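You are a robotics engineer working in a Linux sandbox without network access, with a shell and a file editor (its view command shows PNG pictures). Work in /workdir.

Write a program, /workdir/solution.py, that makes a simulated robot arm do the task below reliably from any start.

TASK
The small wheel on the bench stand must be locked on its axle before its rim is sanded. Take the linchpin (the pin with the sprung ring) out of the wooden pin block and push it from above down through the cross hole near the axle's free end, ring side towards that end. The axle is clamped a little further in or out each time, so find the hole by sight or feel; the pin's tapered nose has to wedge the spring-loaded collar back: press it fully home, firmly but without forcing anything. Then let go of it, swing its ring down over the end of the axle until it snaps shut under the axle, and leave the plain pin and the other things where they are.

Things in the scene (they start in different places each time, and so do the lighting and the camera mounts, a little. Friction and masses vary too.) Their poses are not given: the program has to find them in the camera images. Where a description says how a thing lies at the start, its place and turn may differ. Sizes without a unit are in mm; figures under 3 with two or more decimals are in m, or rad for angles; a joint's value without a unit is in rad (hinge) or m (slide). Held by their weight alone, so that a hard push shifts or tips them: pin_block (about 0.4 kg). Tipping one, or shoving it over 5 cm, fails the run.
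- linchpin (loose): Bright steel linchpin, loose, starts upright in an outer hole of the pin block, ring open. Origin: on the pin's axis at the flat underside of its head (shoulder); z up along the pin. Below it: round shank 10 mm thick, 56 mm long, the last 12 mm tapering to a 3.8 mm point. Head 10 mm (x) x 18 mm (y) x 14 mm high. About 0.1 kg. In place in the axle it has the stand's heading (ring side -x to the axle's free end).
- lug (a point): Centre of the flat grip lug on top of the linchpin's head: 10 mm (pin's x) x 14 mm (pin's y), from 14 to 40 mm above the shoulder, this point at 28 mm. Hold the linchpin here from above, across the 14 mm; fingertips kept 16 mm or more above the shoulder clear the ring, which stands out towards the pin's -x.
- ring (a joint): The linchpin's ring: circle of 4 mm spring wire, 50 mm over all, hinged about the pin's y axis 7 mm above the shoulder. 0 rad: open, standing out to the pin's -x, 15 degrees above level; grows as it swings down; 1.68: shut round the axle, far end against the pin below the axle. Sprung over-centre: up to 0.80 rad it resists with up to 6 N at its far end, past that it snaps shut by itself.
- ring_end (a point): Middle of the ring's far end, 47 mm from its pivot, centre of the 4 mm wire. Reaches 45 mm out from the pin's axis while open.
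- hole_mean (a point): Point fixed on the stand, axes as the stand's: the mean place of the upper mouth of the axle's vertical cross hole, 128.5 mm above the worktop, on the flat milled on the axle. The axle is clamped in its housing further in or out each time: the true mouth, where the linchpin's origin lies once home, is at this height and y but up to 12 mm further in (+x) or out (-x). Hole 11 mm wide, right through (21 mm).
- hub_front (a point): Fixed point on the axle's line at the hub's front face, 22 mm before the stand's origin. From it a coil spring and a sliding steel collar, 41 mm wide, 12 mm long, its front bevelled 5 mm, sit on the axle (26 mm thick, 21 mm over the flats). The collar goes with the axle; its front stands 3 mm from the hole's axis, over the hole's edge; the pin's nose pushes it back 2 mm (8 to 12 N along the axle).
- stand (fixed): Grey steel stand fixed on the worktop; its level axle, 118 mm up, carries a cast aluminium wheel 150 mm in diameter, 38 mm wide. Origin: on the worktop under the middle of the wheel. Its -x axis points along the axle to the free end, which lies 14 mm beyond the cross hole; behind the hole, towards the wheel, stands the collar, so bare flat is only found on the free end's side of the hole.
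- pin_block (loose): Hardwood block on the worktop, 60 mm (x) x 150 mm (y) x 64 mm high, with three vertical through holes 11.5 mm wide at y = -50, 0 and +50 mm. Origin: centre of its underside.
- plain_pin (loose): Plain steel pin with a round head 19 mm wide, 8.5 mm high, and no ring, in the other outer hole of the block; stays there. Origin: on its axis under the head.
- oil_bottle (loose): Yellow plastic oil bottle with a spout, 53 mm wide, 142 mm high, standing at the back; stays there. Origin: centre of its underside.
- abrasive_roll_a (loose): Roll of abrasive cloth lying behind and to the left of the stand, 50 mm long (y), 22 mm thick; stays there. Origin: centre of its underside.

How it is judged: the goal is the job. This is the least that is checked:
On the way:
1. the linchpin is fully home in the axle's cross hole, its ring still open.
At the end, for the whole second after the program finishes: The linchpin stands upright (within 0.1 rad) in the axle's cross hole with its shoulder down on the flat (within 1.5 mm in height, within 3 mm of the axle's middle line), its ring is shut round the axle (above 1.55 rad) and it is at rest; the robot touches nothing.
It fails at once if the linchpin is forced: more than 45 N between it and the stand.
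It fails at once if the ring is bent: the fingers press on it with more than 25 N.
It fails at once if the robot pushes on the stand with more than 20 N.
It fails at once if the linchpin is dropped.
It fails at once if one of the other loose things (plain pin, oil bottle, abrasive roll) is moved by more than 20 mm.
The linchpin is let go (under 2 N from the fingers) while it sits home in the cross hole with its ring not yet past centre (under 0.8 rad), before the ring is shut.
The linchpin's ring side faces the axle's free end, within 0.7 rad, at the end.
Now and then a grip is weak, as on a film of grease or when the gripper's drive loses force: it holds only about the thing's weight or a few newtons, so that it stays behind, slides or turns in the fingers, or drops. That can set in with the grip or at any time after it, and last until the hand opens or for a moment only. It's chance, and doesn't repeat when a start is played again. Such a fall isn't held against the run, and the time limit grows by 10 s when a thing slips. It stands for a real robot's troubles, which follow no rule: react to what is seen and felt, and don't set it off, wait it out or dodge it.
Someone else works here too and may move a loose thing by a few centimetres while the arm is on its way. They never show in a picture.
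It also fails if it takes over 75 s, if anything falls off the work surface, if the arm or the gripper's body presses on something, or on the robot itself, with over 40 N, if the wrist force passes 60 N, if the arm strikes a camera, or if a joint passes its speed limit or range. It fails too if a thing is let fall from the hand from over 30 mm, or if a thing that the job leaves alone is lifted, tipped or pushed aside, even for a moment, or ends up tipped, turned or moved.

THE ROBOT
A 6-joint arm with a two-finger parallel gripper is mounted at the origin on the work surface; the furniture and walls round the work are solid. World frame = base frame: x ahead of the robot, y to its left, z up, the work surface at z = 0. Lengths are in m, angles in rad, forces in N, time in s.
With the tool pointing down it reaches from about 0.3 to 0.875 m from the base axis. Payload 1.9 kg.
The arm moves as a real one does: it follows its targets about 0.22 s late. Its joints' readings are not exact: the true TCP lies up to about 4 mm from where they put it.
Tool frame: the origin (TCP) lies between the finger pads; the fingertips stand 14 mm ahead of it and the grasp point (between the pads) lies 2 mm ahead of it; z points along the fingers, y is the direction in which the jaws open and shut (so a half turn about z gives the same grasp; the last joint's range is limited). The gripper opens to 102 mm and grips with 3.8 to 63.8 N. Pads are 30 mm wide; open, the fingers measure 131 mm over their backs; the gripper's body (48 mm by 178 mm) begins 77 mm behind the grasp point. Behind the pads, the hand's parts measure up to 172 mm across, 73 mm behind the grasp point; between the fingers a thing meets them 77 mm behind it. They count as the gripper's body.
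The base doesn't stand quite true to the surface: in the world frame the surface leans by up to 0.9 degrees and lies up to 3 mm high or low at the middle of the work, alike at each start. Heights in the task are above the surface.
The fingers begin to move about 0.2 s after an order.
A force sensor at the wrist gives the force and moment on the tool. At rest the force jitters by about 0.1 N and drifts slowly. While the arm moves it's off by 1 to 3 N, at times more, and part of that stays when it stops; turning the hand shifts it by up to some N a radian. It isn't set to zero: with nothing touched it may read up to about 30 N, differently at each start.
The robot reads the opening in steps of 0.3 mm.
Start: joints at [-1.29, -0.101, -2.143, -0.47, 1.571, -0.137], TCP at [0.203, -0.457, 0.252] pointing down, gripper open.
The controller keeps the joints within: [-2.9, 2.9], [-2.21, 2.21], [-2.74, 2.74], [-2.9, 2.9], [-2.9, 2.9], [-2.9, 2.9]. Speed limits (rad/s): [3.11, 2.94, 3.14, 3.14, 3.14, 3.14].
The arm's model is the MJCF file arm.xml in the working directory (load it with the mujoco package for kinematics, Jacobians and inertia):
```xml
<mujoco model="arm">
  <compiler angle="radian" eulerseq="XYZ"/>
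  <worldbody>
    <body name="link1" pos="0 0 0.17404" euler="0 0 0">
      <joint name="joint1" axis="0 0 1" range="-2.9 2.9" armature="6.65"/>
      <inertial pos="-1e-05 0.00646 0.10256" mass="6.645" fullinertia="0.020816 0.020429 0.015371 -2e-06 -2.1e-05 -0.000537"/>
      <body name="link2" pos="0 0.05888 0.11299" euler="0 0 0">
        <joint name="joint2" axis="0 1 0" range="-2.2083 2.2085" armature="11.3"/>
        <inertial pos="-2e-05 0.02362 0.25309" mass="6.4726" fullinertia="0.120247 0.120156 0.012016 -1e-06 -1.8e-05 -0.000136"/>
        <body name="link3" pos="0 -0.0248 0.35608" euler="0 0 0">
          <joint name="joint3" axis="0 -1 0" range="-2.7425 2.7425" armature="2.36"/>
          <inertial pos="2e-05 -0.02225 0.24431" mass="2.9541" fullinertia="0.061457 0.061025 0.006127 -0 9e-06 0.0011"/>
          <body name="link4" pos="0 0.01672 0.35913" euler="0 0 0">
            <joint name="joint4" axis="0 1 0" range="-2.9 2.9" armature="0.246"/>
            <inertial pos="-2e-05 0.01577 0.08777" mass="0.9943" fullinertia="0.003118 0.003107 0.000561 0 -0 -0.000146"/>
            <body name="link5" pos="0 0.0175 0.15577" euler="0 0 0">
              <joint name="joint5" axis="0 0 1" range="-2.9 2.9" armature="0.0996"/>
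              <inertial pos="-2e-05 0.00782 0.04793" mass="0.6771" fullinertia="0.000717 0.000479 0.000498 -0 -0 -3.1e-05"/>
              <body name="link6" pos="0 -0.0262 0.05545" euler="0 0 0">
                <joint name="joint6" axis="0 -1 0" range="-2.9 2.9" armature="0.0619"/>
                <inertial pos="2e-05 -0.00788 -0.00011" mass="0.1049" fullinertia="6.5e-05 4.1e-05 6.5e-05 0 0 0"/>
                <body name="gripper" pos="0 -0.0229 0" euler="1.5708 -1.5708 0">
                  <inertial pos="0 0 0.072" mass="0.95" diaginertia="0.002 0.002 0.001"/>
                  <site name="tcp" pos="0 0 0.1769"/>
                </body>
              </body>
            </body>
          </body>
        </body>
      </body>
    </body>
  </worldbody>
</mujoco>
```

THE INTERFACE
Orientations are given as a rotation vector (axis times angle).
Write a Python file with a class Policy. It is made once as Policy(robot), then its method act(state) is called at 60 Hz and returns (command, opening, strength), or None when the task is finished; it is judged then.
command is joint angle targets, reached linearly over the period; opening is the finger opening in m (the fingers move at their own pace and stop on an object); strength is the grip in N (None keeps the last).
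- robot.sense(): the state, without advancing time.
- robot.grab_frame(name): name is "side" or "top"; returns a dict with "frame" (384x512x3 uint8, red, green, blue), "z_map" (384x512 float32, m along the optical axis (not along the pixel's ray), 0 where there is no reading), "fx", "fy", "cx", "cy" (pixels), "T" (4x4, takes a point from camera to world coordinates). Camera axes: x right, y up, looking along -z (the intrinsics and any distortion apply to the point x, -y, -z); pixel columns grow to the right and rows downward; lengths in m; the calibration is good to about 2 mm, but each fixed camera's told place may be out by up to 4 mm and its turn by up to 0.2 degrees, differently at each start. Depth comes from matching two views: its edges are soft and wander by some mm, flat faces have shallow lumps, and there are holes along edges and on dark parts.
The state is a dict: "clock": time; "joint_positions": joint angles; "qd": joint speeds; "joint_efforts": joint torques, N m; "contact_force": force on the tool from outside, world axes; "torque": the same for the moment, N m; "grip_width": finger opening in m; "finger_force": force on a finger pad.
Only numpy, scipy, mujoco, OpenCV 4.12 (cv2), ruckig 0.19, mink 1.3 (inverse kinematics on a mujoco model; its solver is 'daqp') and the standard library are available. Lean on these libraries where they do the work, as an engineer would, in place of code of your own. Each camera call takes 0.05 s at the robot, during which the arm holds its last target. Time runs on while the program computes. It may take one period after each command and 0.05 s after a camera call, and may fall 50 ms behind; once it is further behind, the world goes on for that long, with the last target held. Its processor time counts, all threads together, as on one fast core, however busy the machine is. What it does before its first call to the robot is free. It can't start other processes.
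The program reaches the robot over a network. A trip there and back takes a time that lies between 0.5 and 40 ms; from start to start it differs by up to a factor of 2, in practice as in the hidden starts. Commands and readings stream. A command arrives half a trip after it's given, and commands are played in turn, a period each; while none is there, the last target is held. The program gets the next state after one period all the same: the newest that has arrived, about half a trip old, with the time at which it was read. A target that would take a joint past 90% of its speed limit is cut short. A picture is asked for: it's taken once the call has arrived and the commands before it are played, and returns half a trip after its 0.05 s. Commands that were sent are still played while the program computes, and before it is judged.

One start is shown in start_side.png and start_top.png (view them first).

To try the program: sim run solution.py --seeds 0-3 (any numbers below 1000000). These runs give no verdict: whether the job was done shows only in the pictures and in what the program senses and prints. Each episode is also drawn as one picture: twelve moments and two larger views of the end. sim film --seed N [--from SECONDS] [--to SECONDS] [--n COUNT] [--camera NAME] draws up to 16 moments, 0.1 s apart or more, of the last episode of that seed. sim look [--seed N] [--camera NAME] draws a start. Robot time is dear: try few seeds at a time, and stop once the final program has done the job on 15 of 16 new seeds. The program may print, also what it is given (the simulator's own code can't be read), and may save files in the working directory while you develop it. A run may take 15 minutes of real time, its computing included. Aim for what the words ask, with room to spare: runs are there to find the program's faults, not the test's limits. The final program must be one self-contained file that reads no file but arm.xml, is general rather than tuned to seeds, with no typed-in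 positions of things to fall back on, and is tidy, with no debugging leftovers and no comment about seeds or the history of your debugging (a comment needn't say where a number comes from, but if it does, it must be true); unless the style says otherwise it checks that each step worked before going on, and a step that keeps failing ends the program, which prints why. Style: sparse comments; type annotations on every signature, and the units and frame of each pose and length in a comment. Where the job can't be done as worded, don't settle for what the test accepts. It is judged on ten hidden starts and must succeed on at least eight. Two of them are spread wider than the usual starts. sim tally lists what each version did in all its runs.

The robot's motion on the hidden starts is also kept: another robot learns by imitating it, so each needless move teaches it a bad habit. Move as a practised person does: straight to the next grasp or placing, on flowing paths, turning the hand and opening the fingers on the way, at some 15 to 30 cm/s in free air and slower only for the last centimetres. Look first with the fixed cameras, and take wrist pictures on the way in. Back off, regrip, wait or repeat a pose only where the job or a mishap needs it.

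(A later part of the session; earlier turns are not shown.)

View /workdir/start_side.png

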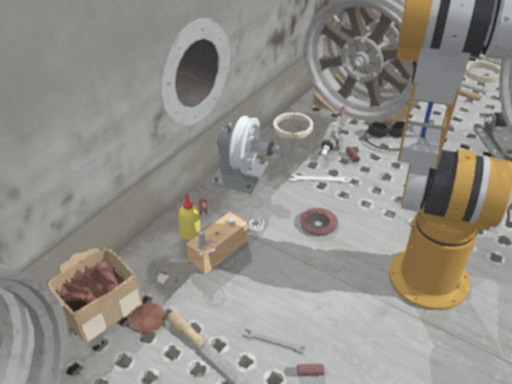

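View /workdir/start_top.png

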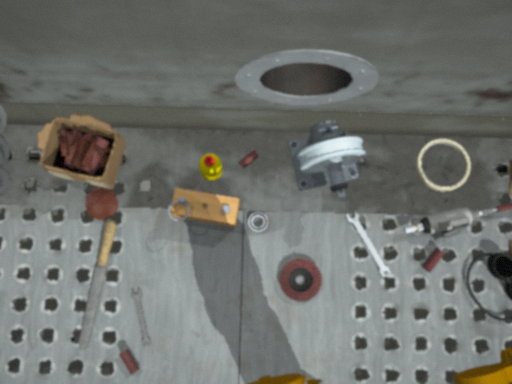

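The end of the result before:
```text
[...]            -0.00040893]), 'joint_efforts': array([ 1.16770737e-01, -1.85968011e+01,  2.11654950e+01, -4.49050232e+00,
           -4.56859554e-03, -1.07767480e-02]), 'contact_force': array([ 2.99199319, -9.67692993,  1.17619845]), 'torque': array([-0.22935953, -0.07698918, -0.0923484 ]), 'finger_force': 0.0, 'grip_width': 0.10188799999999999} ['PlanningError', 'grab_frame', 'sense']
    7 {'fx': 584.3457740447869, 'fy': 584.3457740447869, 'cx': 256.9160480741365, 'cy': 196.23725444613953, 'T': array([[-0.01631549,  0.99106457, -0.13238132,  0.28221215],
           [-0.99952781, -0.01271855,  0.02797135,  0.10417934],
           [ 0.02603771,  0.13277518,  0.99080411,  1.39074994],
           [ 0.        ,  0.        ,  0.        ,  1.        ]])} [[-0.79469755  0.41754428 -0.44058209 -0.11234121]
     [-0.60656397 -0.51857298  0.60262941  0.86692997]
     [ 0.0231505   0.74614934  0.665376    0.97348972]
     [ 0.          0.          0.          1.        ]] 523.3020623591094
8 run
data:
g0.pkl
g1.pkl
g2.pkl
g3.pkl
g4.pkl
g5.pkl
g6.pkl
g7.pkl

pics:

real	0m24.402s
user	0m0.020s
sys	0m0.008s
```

```bash
cd /workdir; cat > dev/view.py <<'E'
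import pickle, numpy as np, cv2
def cloud(f,z=None):
    z=f['z_map'] if z is None else z
    v,u=np.mgrid[:384,:512]
    p=np.stack([(u-f['cx'])/f['fx']*z,-(v-f['cy'])/f['fy']*z,-z],-1)
    return p@f['T'][:3,:3].T+f['T'][:3,3]
if __name__=='__main__':
  for cam,(y0,y1,x0,x1) in (('top',(100,260,130,400)),('side',(100,290,150,330))):
    rows=[]
    for k in range(8):
        fr,st=pickle.load(open(f'data/g{k}.pkl','rb'))
        f=fr[cam][0]; P=cloud(f)
        h=cv2.applyColorMap(np.clip((P[...,2]+.01)/.22*255,0,255).astype('u1'),cv2.COLORMAP_TURBO); h[f['z_map']==0]=0
        rows.append(np.hstack([f['frame'][y0:y1,x0:x1,::-1],h[y0:y1,x0:x1]]))
    im=np.hstack([np.vstack(rows[:4]),np.vstack(rows[4:])])
    cv2.imwrite(f'pics/a_{cam}.png',cv2.resize(im,None,fx=1.8,fy=1.8,interpolation=cv2.INTER_CUBIC))
E
python dev/view.py; sim look --seed 0; sim look --seed 0 --camera foo; python -c "import matplotlib"
```

View /workdir/pics/a_top.png

View /workdir/pics/a_side.png

```text
picture: /workdir/pics/look_1.png
refused: cameras: side, top
Traceback (most recent call last):
  File "<string>", line 1, in <module>
    import matplotlib
ModuleNotFoundError: No module named 'matplotlib'
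```

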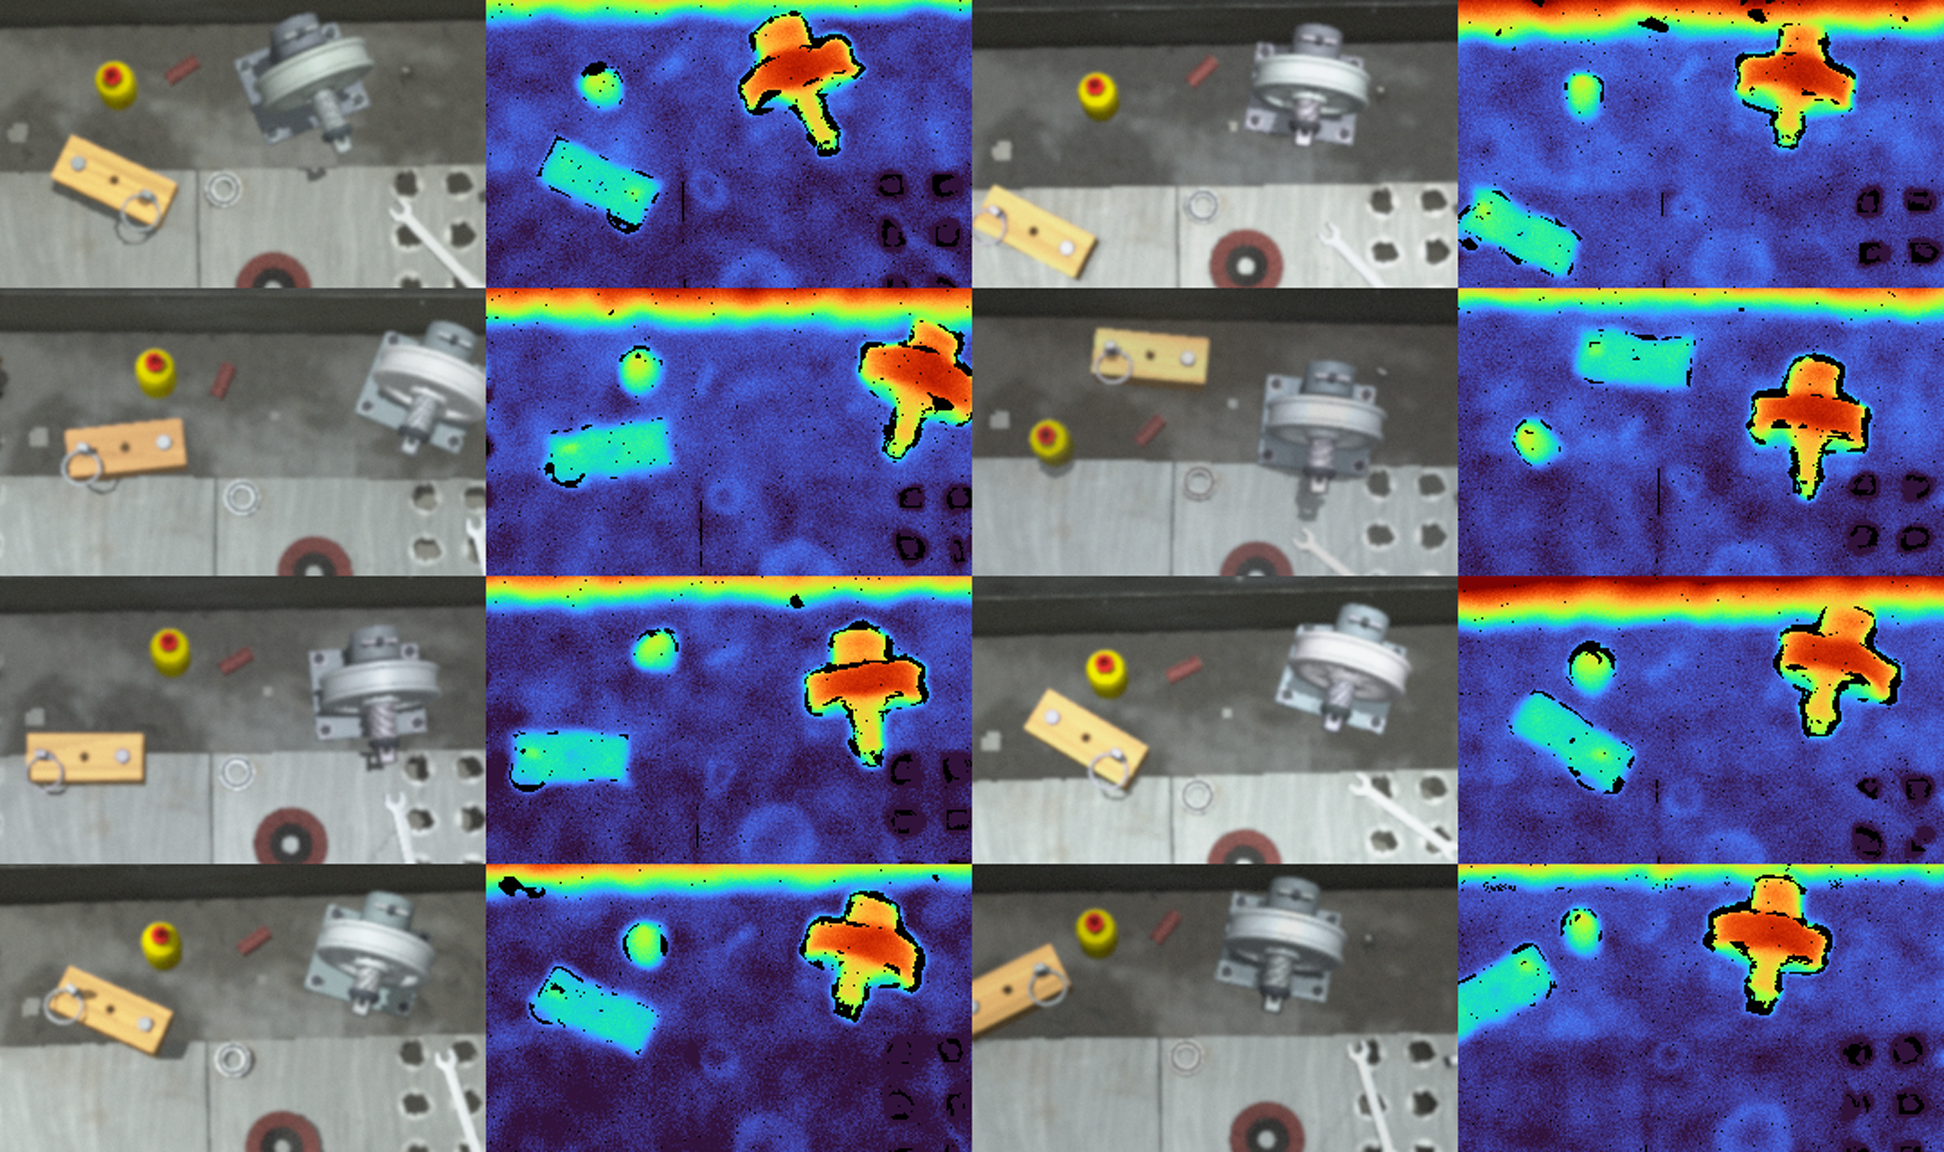

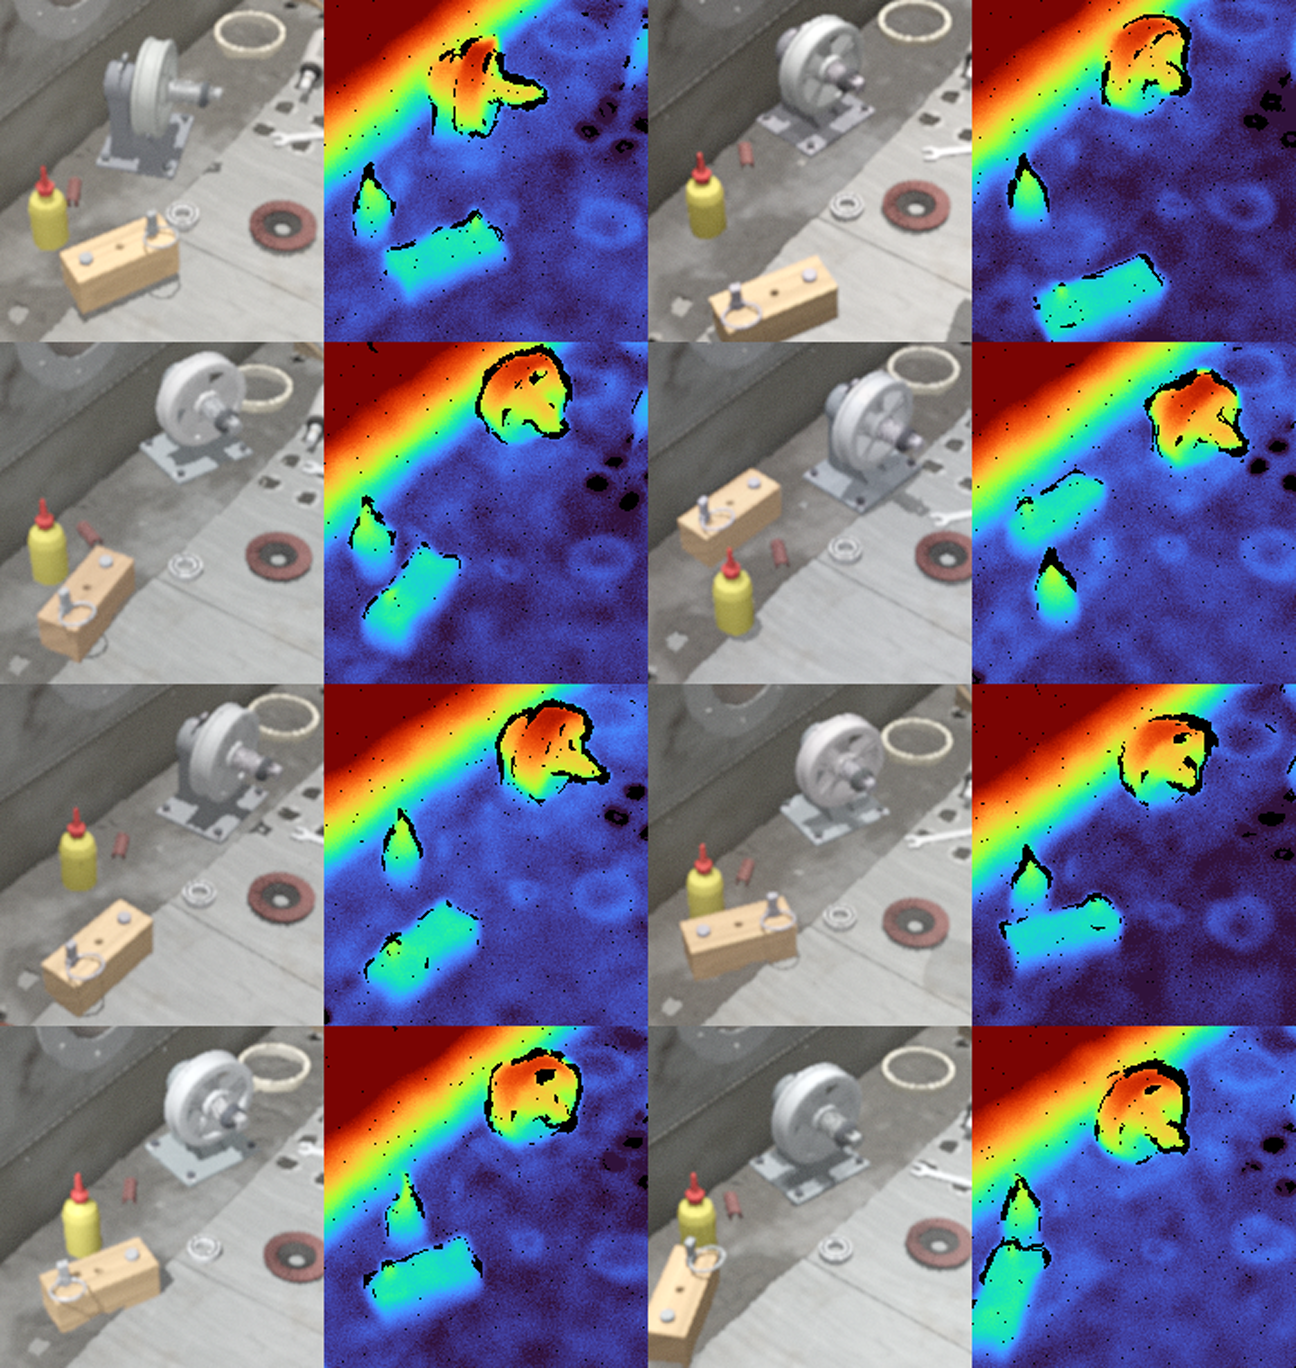

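```bash
cd /workdir; cat > dev/view2.py <<'E'
import pickle, numpy as np, cv2
from view import cloud
from scipy import ndimage as ni
def proj(f,P):
    c=(P-f['T'][:3,3])@f['T'][:3,:3]
    return np.stack([f['cx']+f['fx']*c[...,0]/-c[...,2], f['cy']-f['fy']*c[...,1]/-c[...,2]],-1)
A=[];B=[];C=[];D=[]
for k in range(8):
    fr,st=pickle.load(open(f'data/g{k}.pkl','rb'))
    f=fr['top'][0];P=cloud(f)
    im=np.mean([g['frame'] for g in fr['top']],0)
    print(k,np.std([g['frame'][150:250,150:350].astype(float) for g in fr['top']],0).mean(),np.median(np.std([g['z_map'][150:250,150:350] for g in fr['top']],0)))
    m=(P[...,2]>.16)&(P[...,2]<.21)&(f['z_map']>0); m[:118]=0;m[250:]=0
    m=ni.binary_opening(m,iterations=2)
    l,n=ni.label(m); sz=[(l==i).sum() if (l==i).sum()<1500 else 0 for i in range(1,n+1)]
    c=P[l==np.argmax(sz)+1].mean(0); 
    hsv=cv2.cvtColor(f['frame'],cv2.COLOR_RGB2HSV)
    m=(hsv[...,0]>10)&(hsv[...,0]<24)&(hsv[...,1]>80)&(abs(P[...,2]-.064)<.012); m[:,:110]=0; m[300:]=0;m[:,450:]=0
    b=np.median(P[m],0); print(c,b)
    def crop(cam,p,r,s):
        g=fr[cam][0]; u,v=proj(g,p).astype(int); im=np.mean([g['frame'] for g in fr[cam]],0).astype('u1')
        return cv2.resize(im[v-r:v+r,u-r:u+r,::-1],None,fx=s,fy=s,interpolation=cv2.INTER_CUBIC)
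    A.append(crop('top',np.r_[c[0]-.03,c[1],.128],48,5));B.append(crop('top',b,48,5));C.append(crop('side',np.r_[c[0]-.03,c[1],.11],48,5));D.append(crop('side',b,48,5))
for n,X in zip('ABCD',(A,B,C,D)): cv2.imwrite(f'pics/z{n}.png',np.vstack([np.hstack(X[:4]),np.hstack(X[4:])]))
E
python dev/view2.py
```

View /workdir/pics/zA.png

View /workdir/pics/zB.png

View /workdir/pics/zC.png

View /workdir/pics/look_1.png

```text
0 1.1690447396858874 0.002517751
[ 0.56102717 -0.0193372   0.18051937] [0.44401112 0.23165897 0.06217177]
1 1.1668480444149707 0.0024696167
[ 0.57169366 -0.14967264  0.1795996 ] [0.50535202 0.2543061  0.06434161]
2 1.1560124502773454 0.0025101106
[ 0.53034072 -0.09569085  0.1777961 ] [0.46491338 0.2894708  0.06009184]
3 1.1449386323900081 0.0025579683
[ 0.55969761 -0.09853394  0.17522567] [0.51199835 0.25739706 0.05815419]
4 1.1435496689231184 0.0024843647
[ 0.57495317 -0.0519014   0.18116691] [0.40198287 0.31497669 0.06818038]
5 1.2079109271144364 0.0026516896
[ 0.50734944 -0.0712329   0.18057579] [0.59843586 0.17135368 0.06265089]
6 1.124661025991333 0.0025492655
[ 0.57757399 -0.09992674  0.17838188] [0.51031685 0.24224469 0.06335739]
7 1.1996616194074066 0.0024426044
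[ 0.56804454 -0.03203906  0.17783636] [0.52098009 0.31519739 0.06098128]
```

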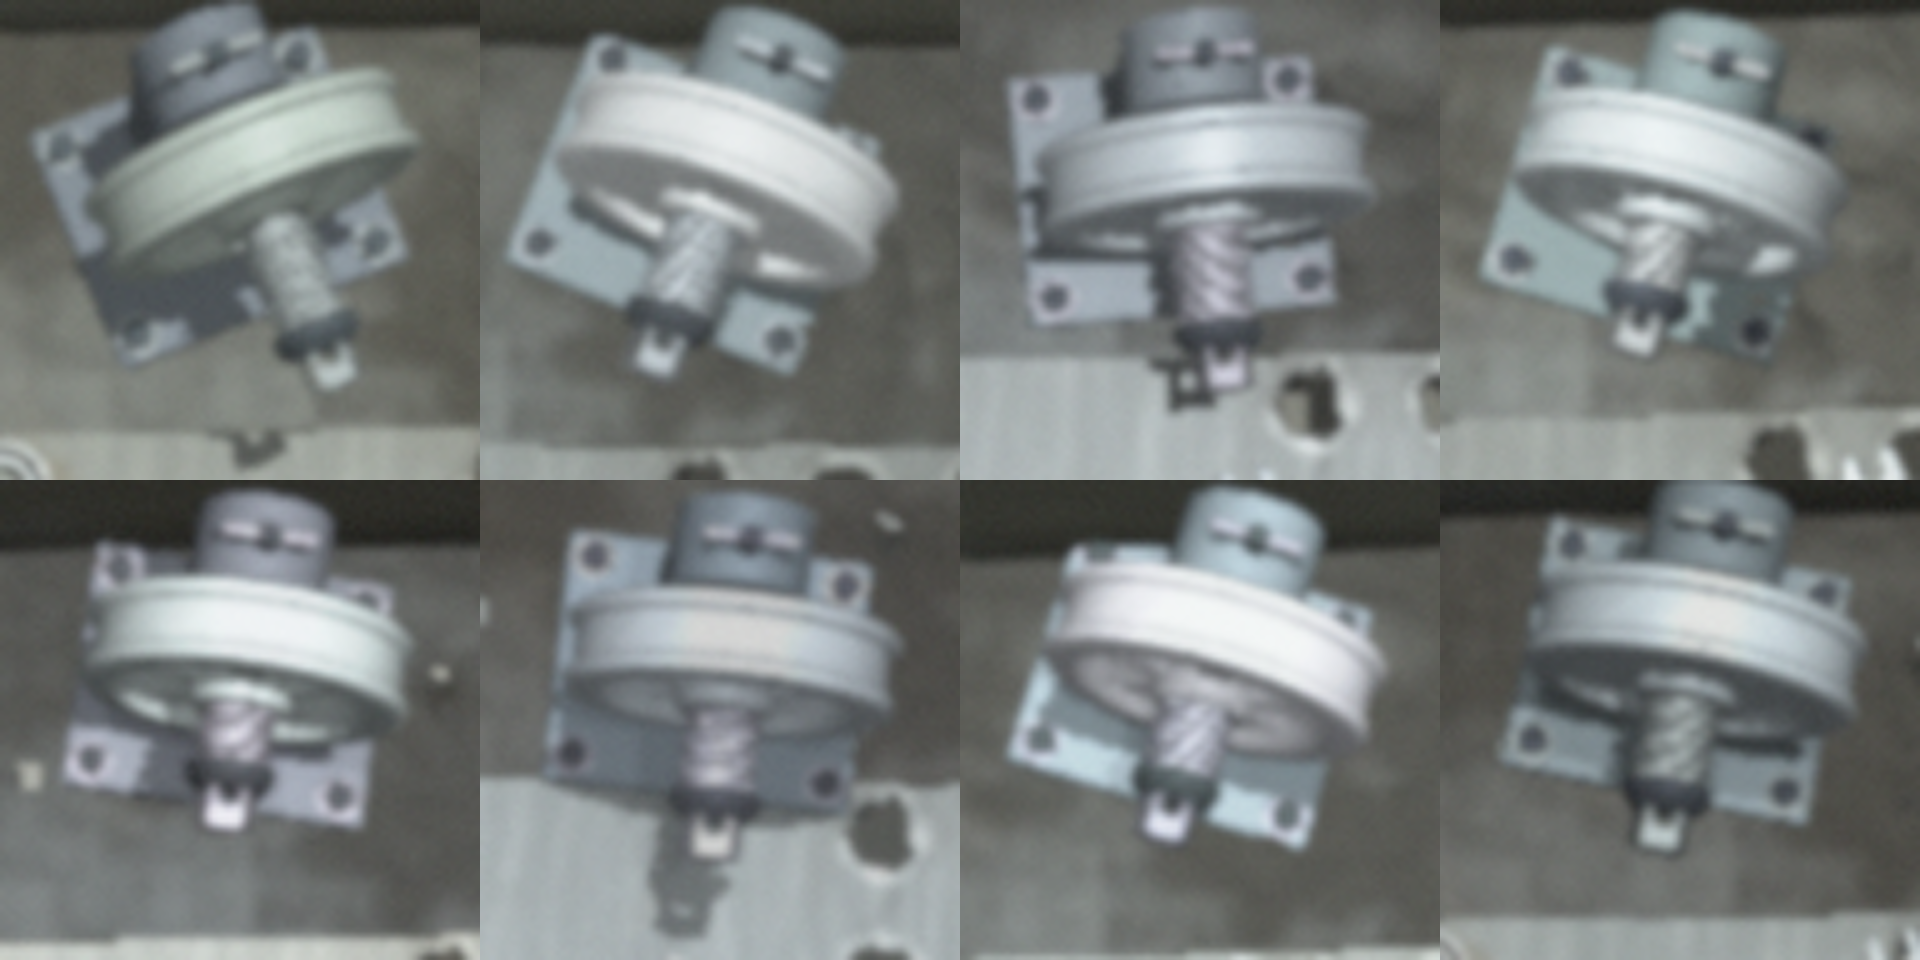

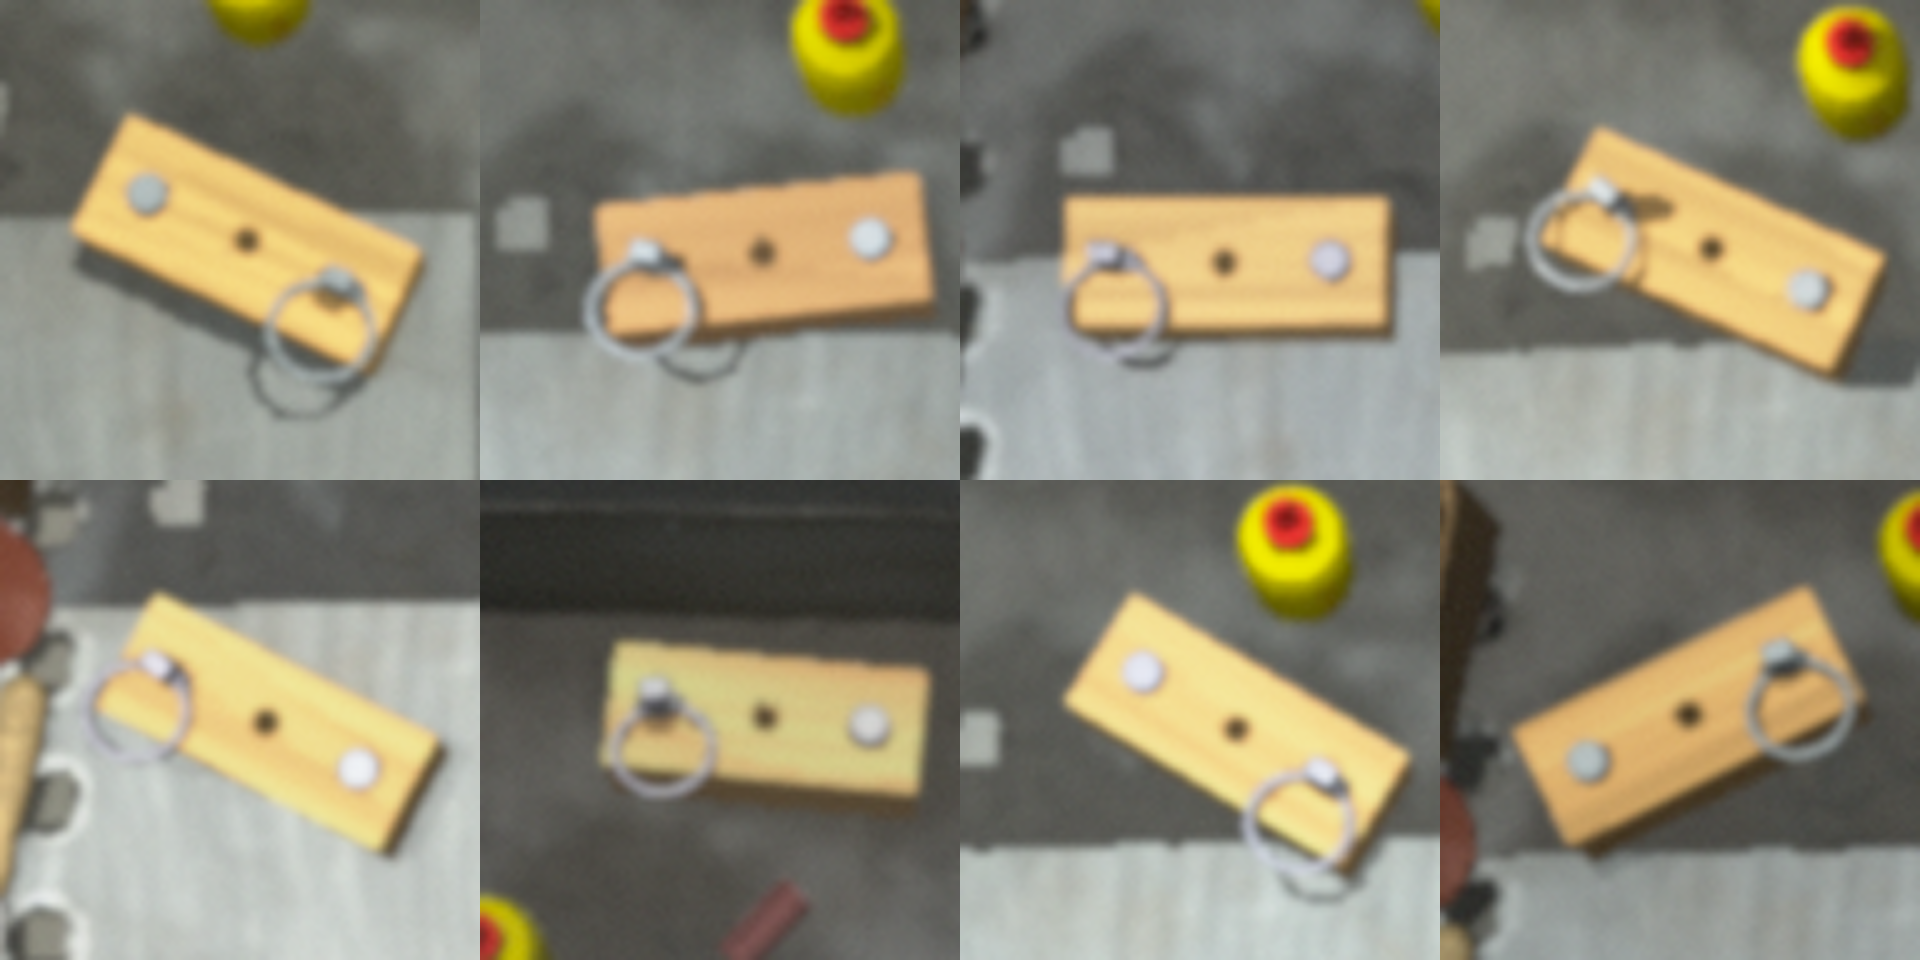

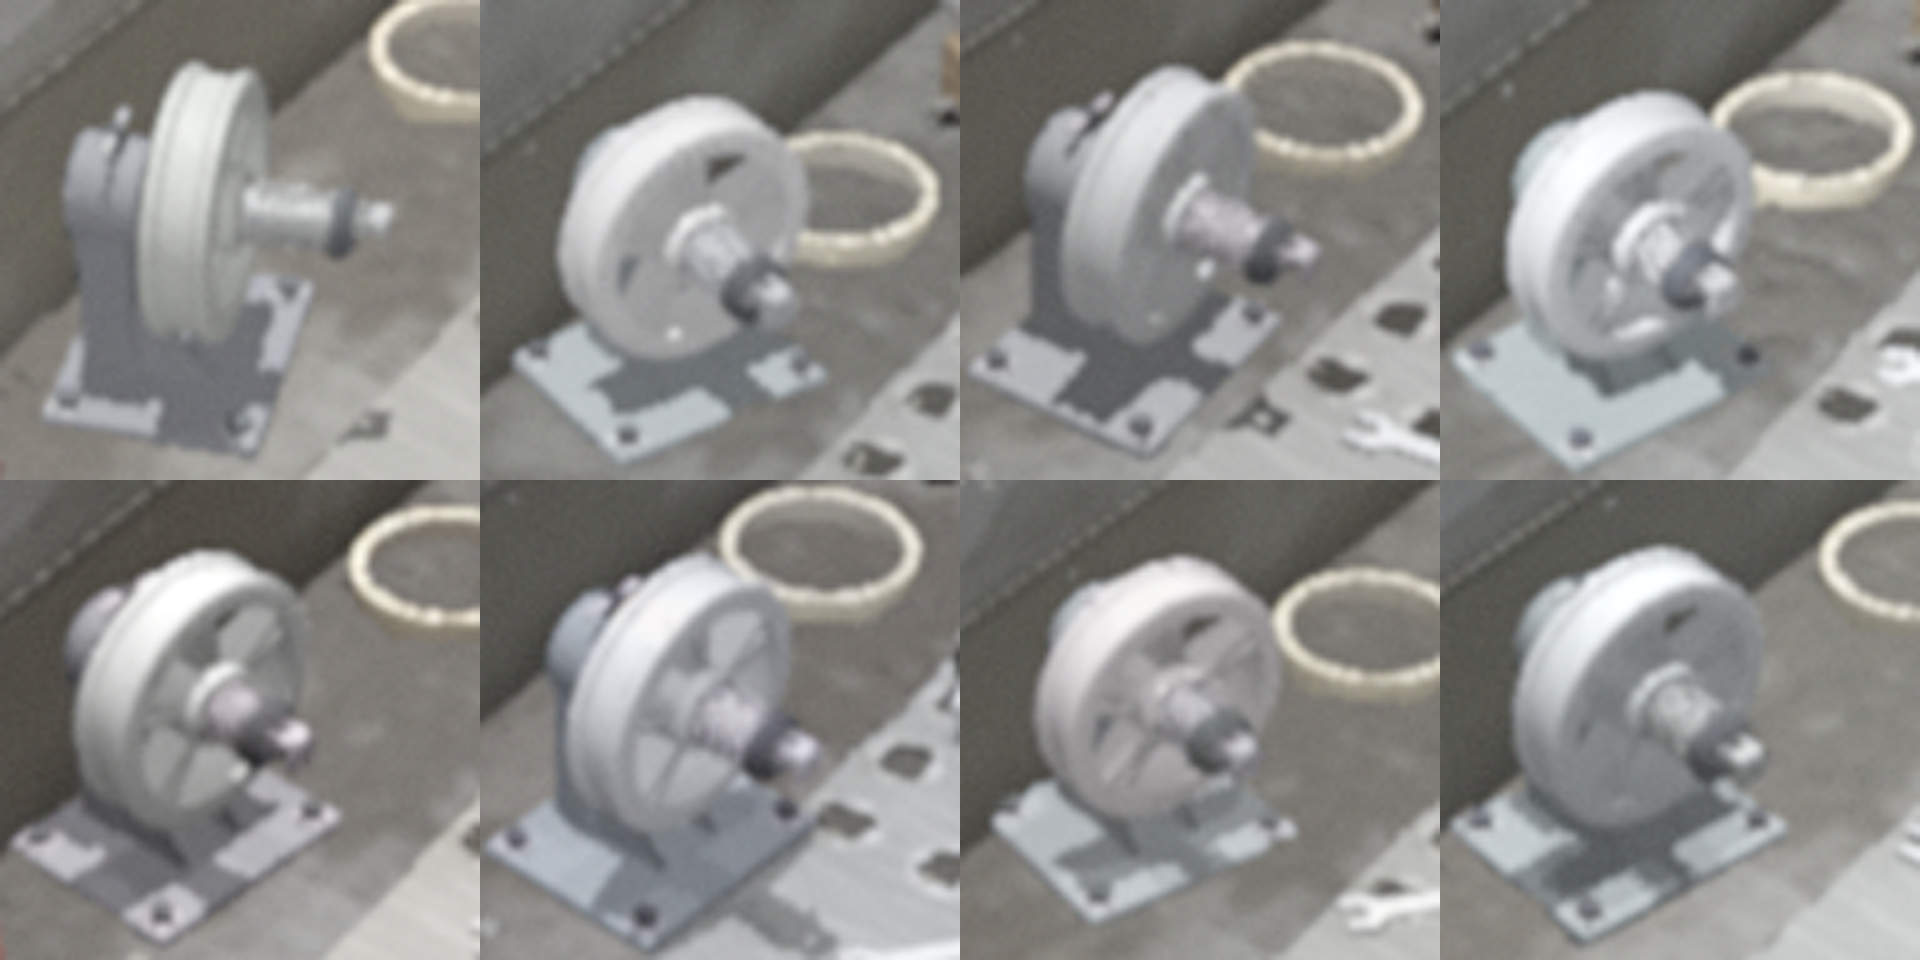

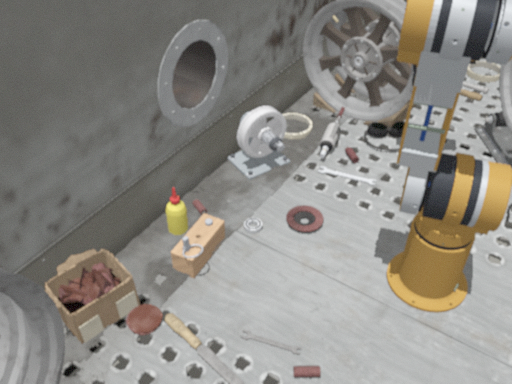

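```bash
cd /workdir; cat > dev/plane.py <<'E'
import pickle, numpy as np, cv2, mujoco
from view import cloud
np.set_printoptions(precision=4,suppress=True)
for cam in ('top','side'):
  acc=[]
  for k in range(8):
    fr,st=pickle.load(open(f'data/g{k}.pkl','rb'))
    f=fr[cam][0];P=cloud(f)[f['z_map']>0]
    P=P[(abs(P[:,2])<.025)&(P[:,0]>.2)&(P[:,0]<.65)&(abs(P[:,1]-.08)<.4)]
    A=np.c_[P[:,0]-.48,P[:,1]-.08,np.ones(len(P))];w=np.ones(len(P),bool)
    for i in range(6):
        c=np.linalg.lstsq(A[w],P[w,2],rcond=None)[0];r=P[:,2]-A@c;w=abs(r)<.007
    print(cam,k,c,r[w].std()); acc.append(c)
  print(np.mean(acc,0),np.std(acc,0))
m=mujoco.MjModel.from_xml_path('arm.xml');d=mujoco.MjData(m);d.qpos[:]=st['joint_positions'];mujoco.mj_forward(m,d);print(d.site_xpos,d.site_xmat.reshape(3,3))
fr,st=pickle.load(open(f'data/g1.pkl','rb'))
H=np.zeros((500,700))
out=[]
for cam in ('top','side'):
    f=fr[cam][0];P=cloud(f)
    h=cv2.applyColorMap(np.clip((P[...,2]+.01)/.35*255,0,255).astype('u1'),cv2.COLORMAP_TURBO); h[f['z_map']==0]=0
    out.append(np.hstack([f['frame'][...,::-1],h]))
cv2.imwrite('pics/t.png',cv2.resize(np.vstack(out),None,fx=1.5,fy=1.5))
f=fr['top'][0];P=cloud(f);print(P[[5,60,100,120,130,380],256],P[200,[3,508]])
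E
python dev/plane.py
```

View /workdir/pics/t.png

```text
top 0 [0.014  0.001  0.0019] 0.00356639035864783
top 1 [ 0.0138 -0.0011  0.0041] 0.003444651589882209
top 2 [ 0.0115 -0.0041  0.0002] 0.0035042938301684725
top 3 [ 0.0107  0.0002 -0.0036] 0.00354557079862114
top 4 [0.0133 0.0021 0.0075] 0.003540207342584178
top 5 [ 0.0129 -0.0031  0.0044] 0.003603640503902432
top 6 [ 0.0139 -0.0021  0.0041] 0.0034605215907325673
top 7 [0.0182 0.0001 0.0018] 0.0035272503109771156
[ 0.0135 -0.0009  0.0025] [0.0021 0.002  0.0031]
side 0 [ 0.0116 -0.0033  0.0034] 0.0033491762338078344
side 1 [ 0.0084 -0.0021  0.0009] 0.003417724390248718
side 2 [ 0.0131 -0.0057  0.0058] 0.0033647002243037518
side 3 [ 0.0124  0.0028 -0.0003] 0.003309778426102228
side 4 [ 0.0147 -0.0004 -0.0019] 0.003474417285991982
side 5 [ 0.0153 -0.0028  0.0051] 0.0033396718605754904
side 6 [ 0.0102  0.0023 -0.0038] 0.0034034297763077866
side 7 [ 0.0123 -0.0055  0.0047] 0.0032409061747937736
[ 0.0123 -0.0018  0.0017] [0.0021 0.003  0.0033]
[[ 0.2028 -0.4568  0.2523]] [[ 0.4057 -0.914  -0.0002]
 [-0.914  -0.4057  0.0007]
 [-0.0007 -0.0001 -1.    ]]
[[ 0.6761  0.1062  0.6102]
 [ 0.6686  0.1059  0.4224]
 [ 0.6717  0.1055  0.1899]
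 [ 0.6665  0.1053  0.0548]
 [ 0.654   0.1052  0.0108]
 [ 0.0628  0.1026 -0.0002]] [[ 0.4746  0.6988  0.0374]
 [ 0.482  -0.4952  0.0233]]
```

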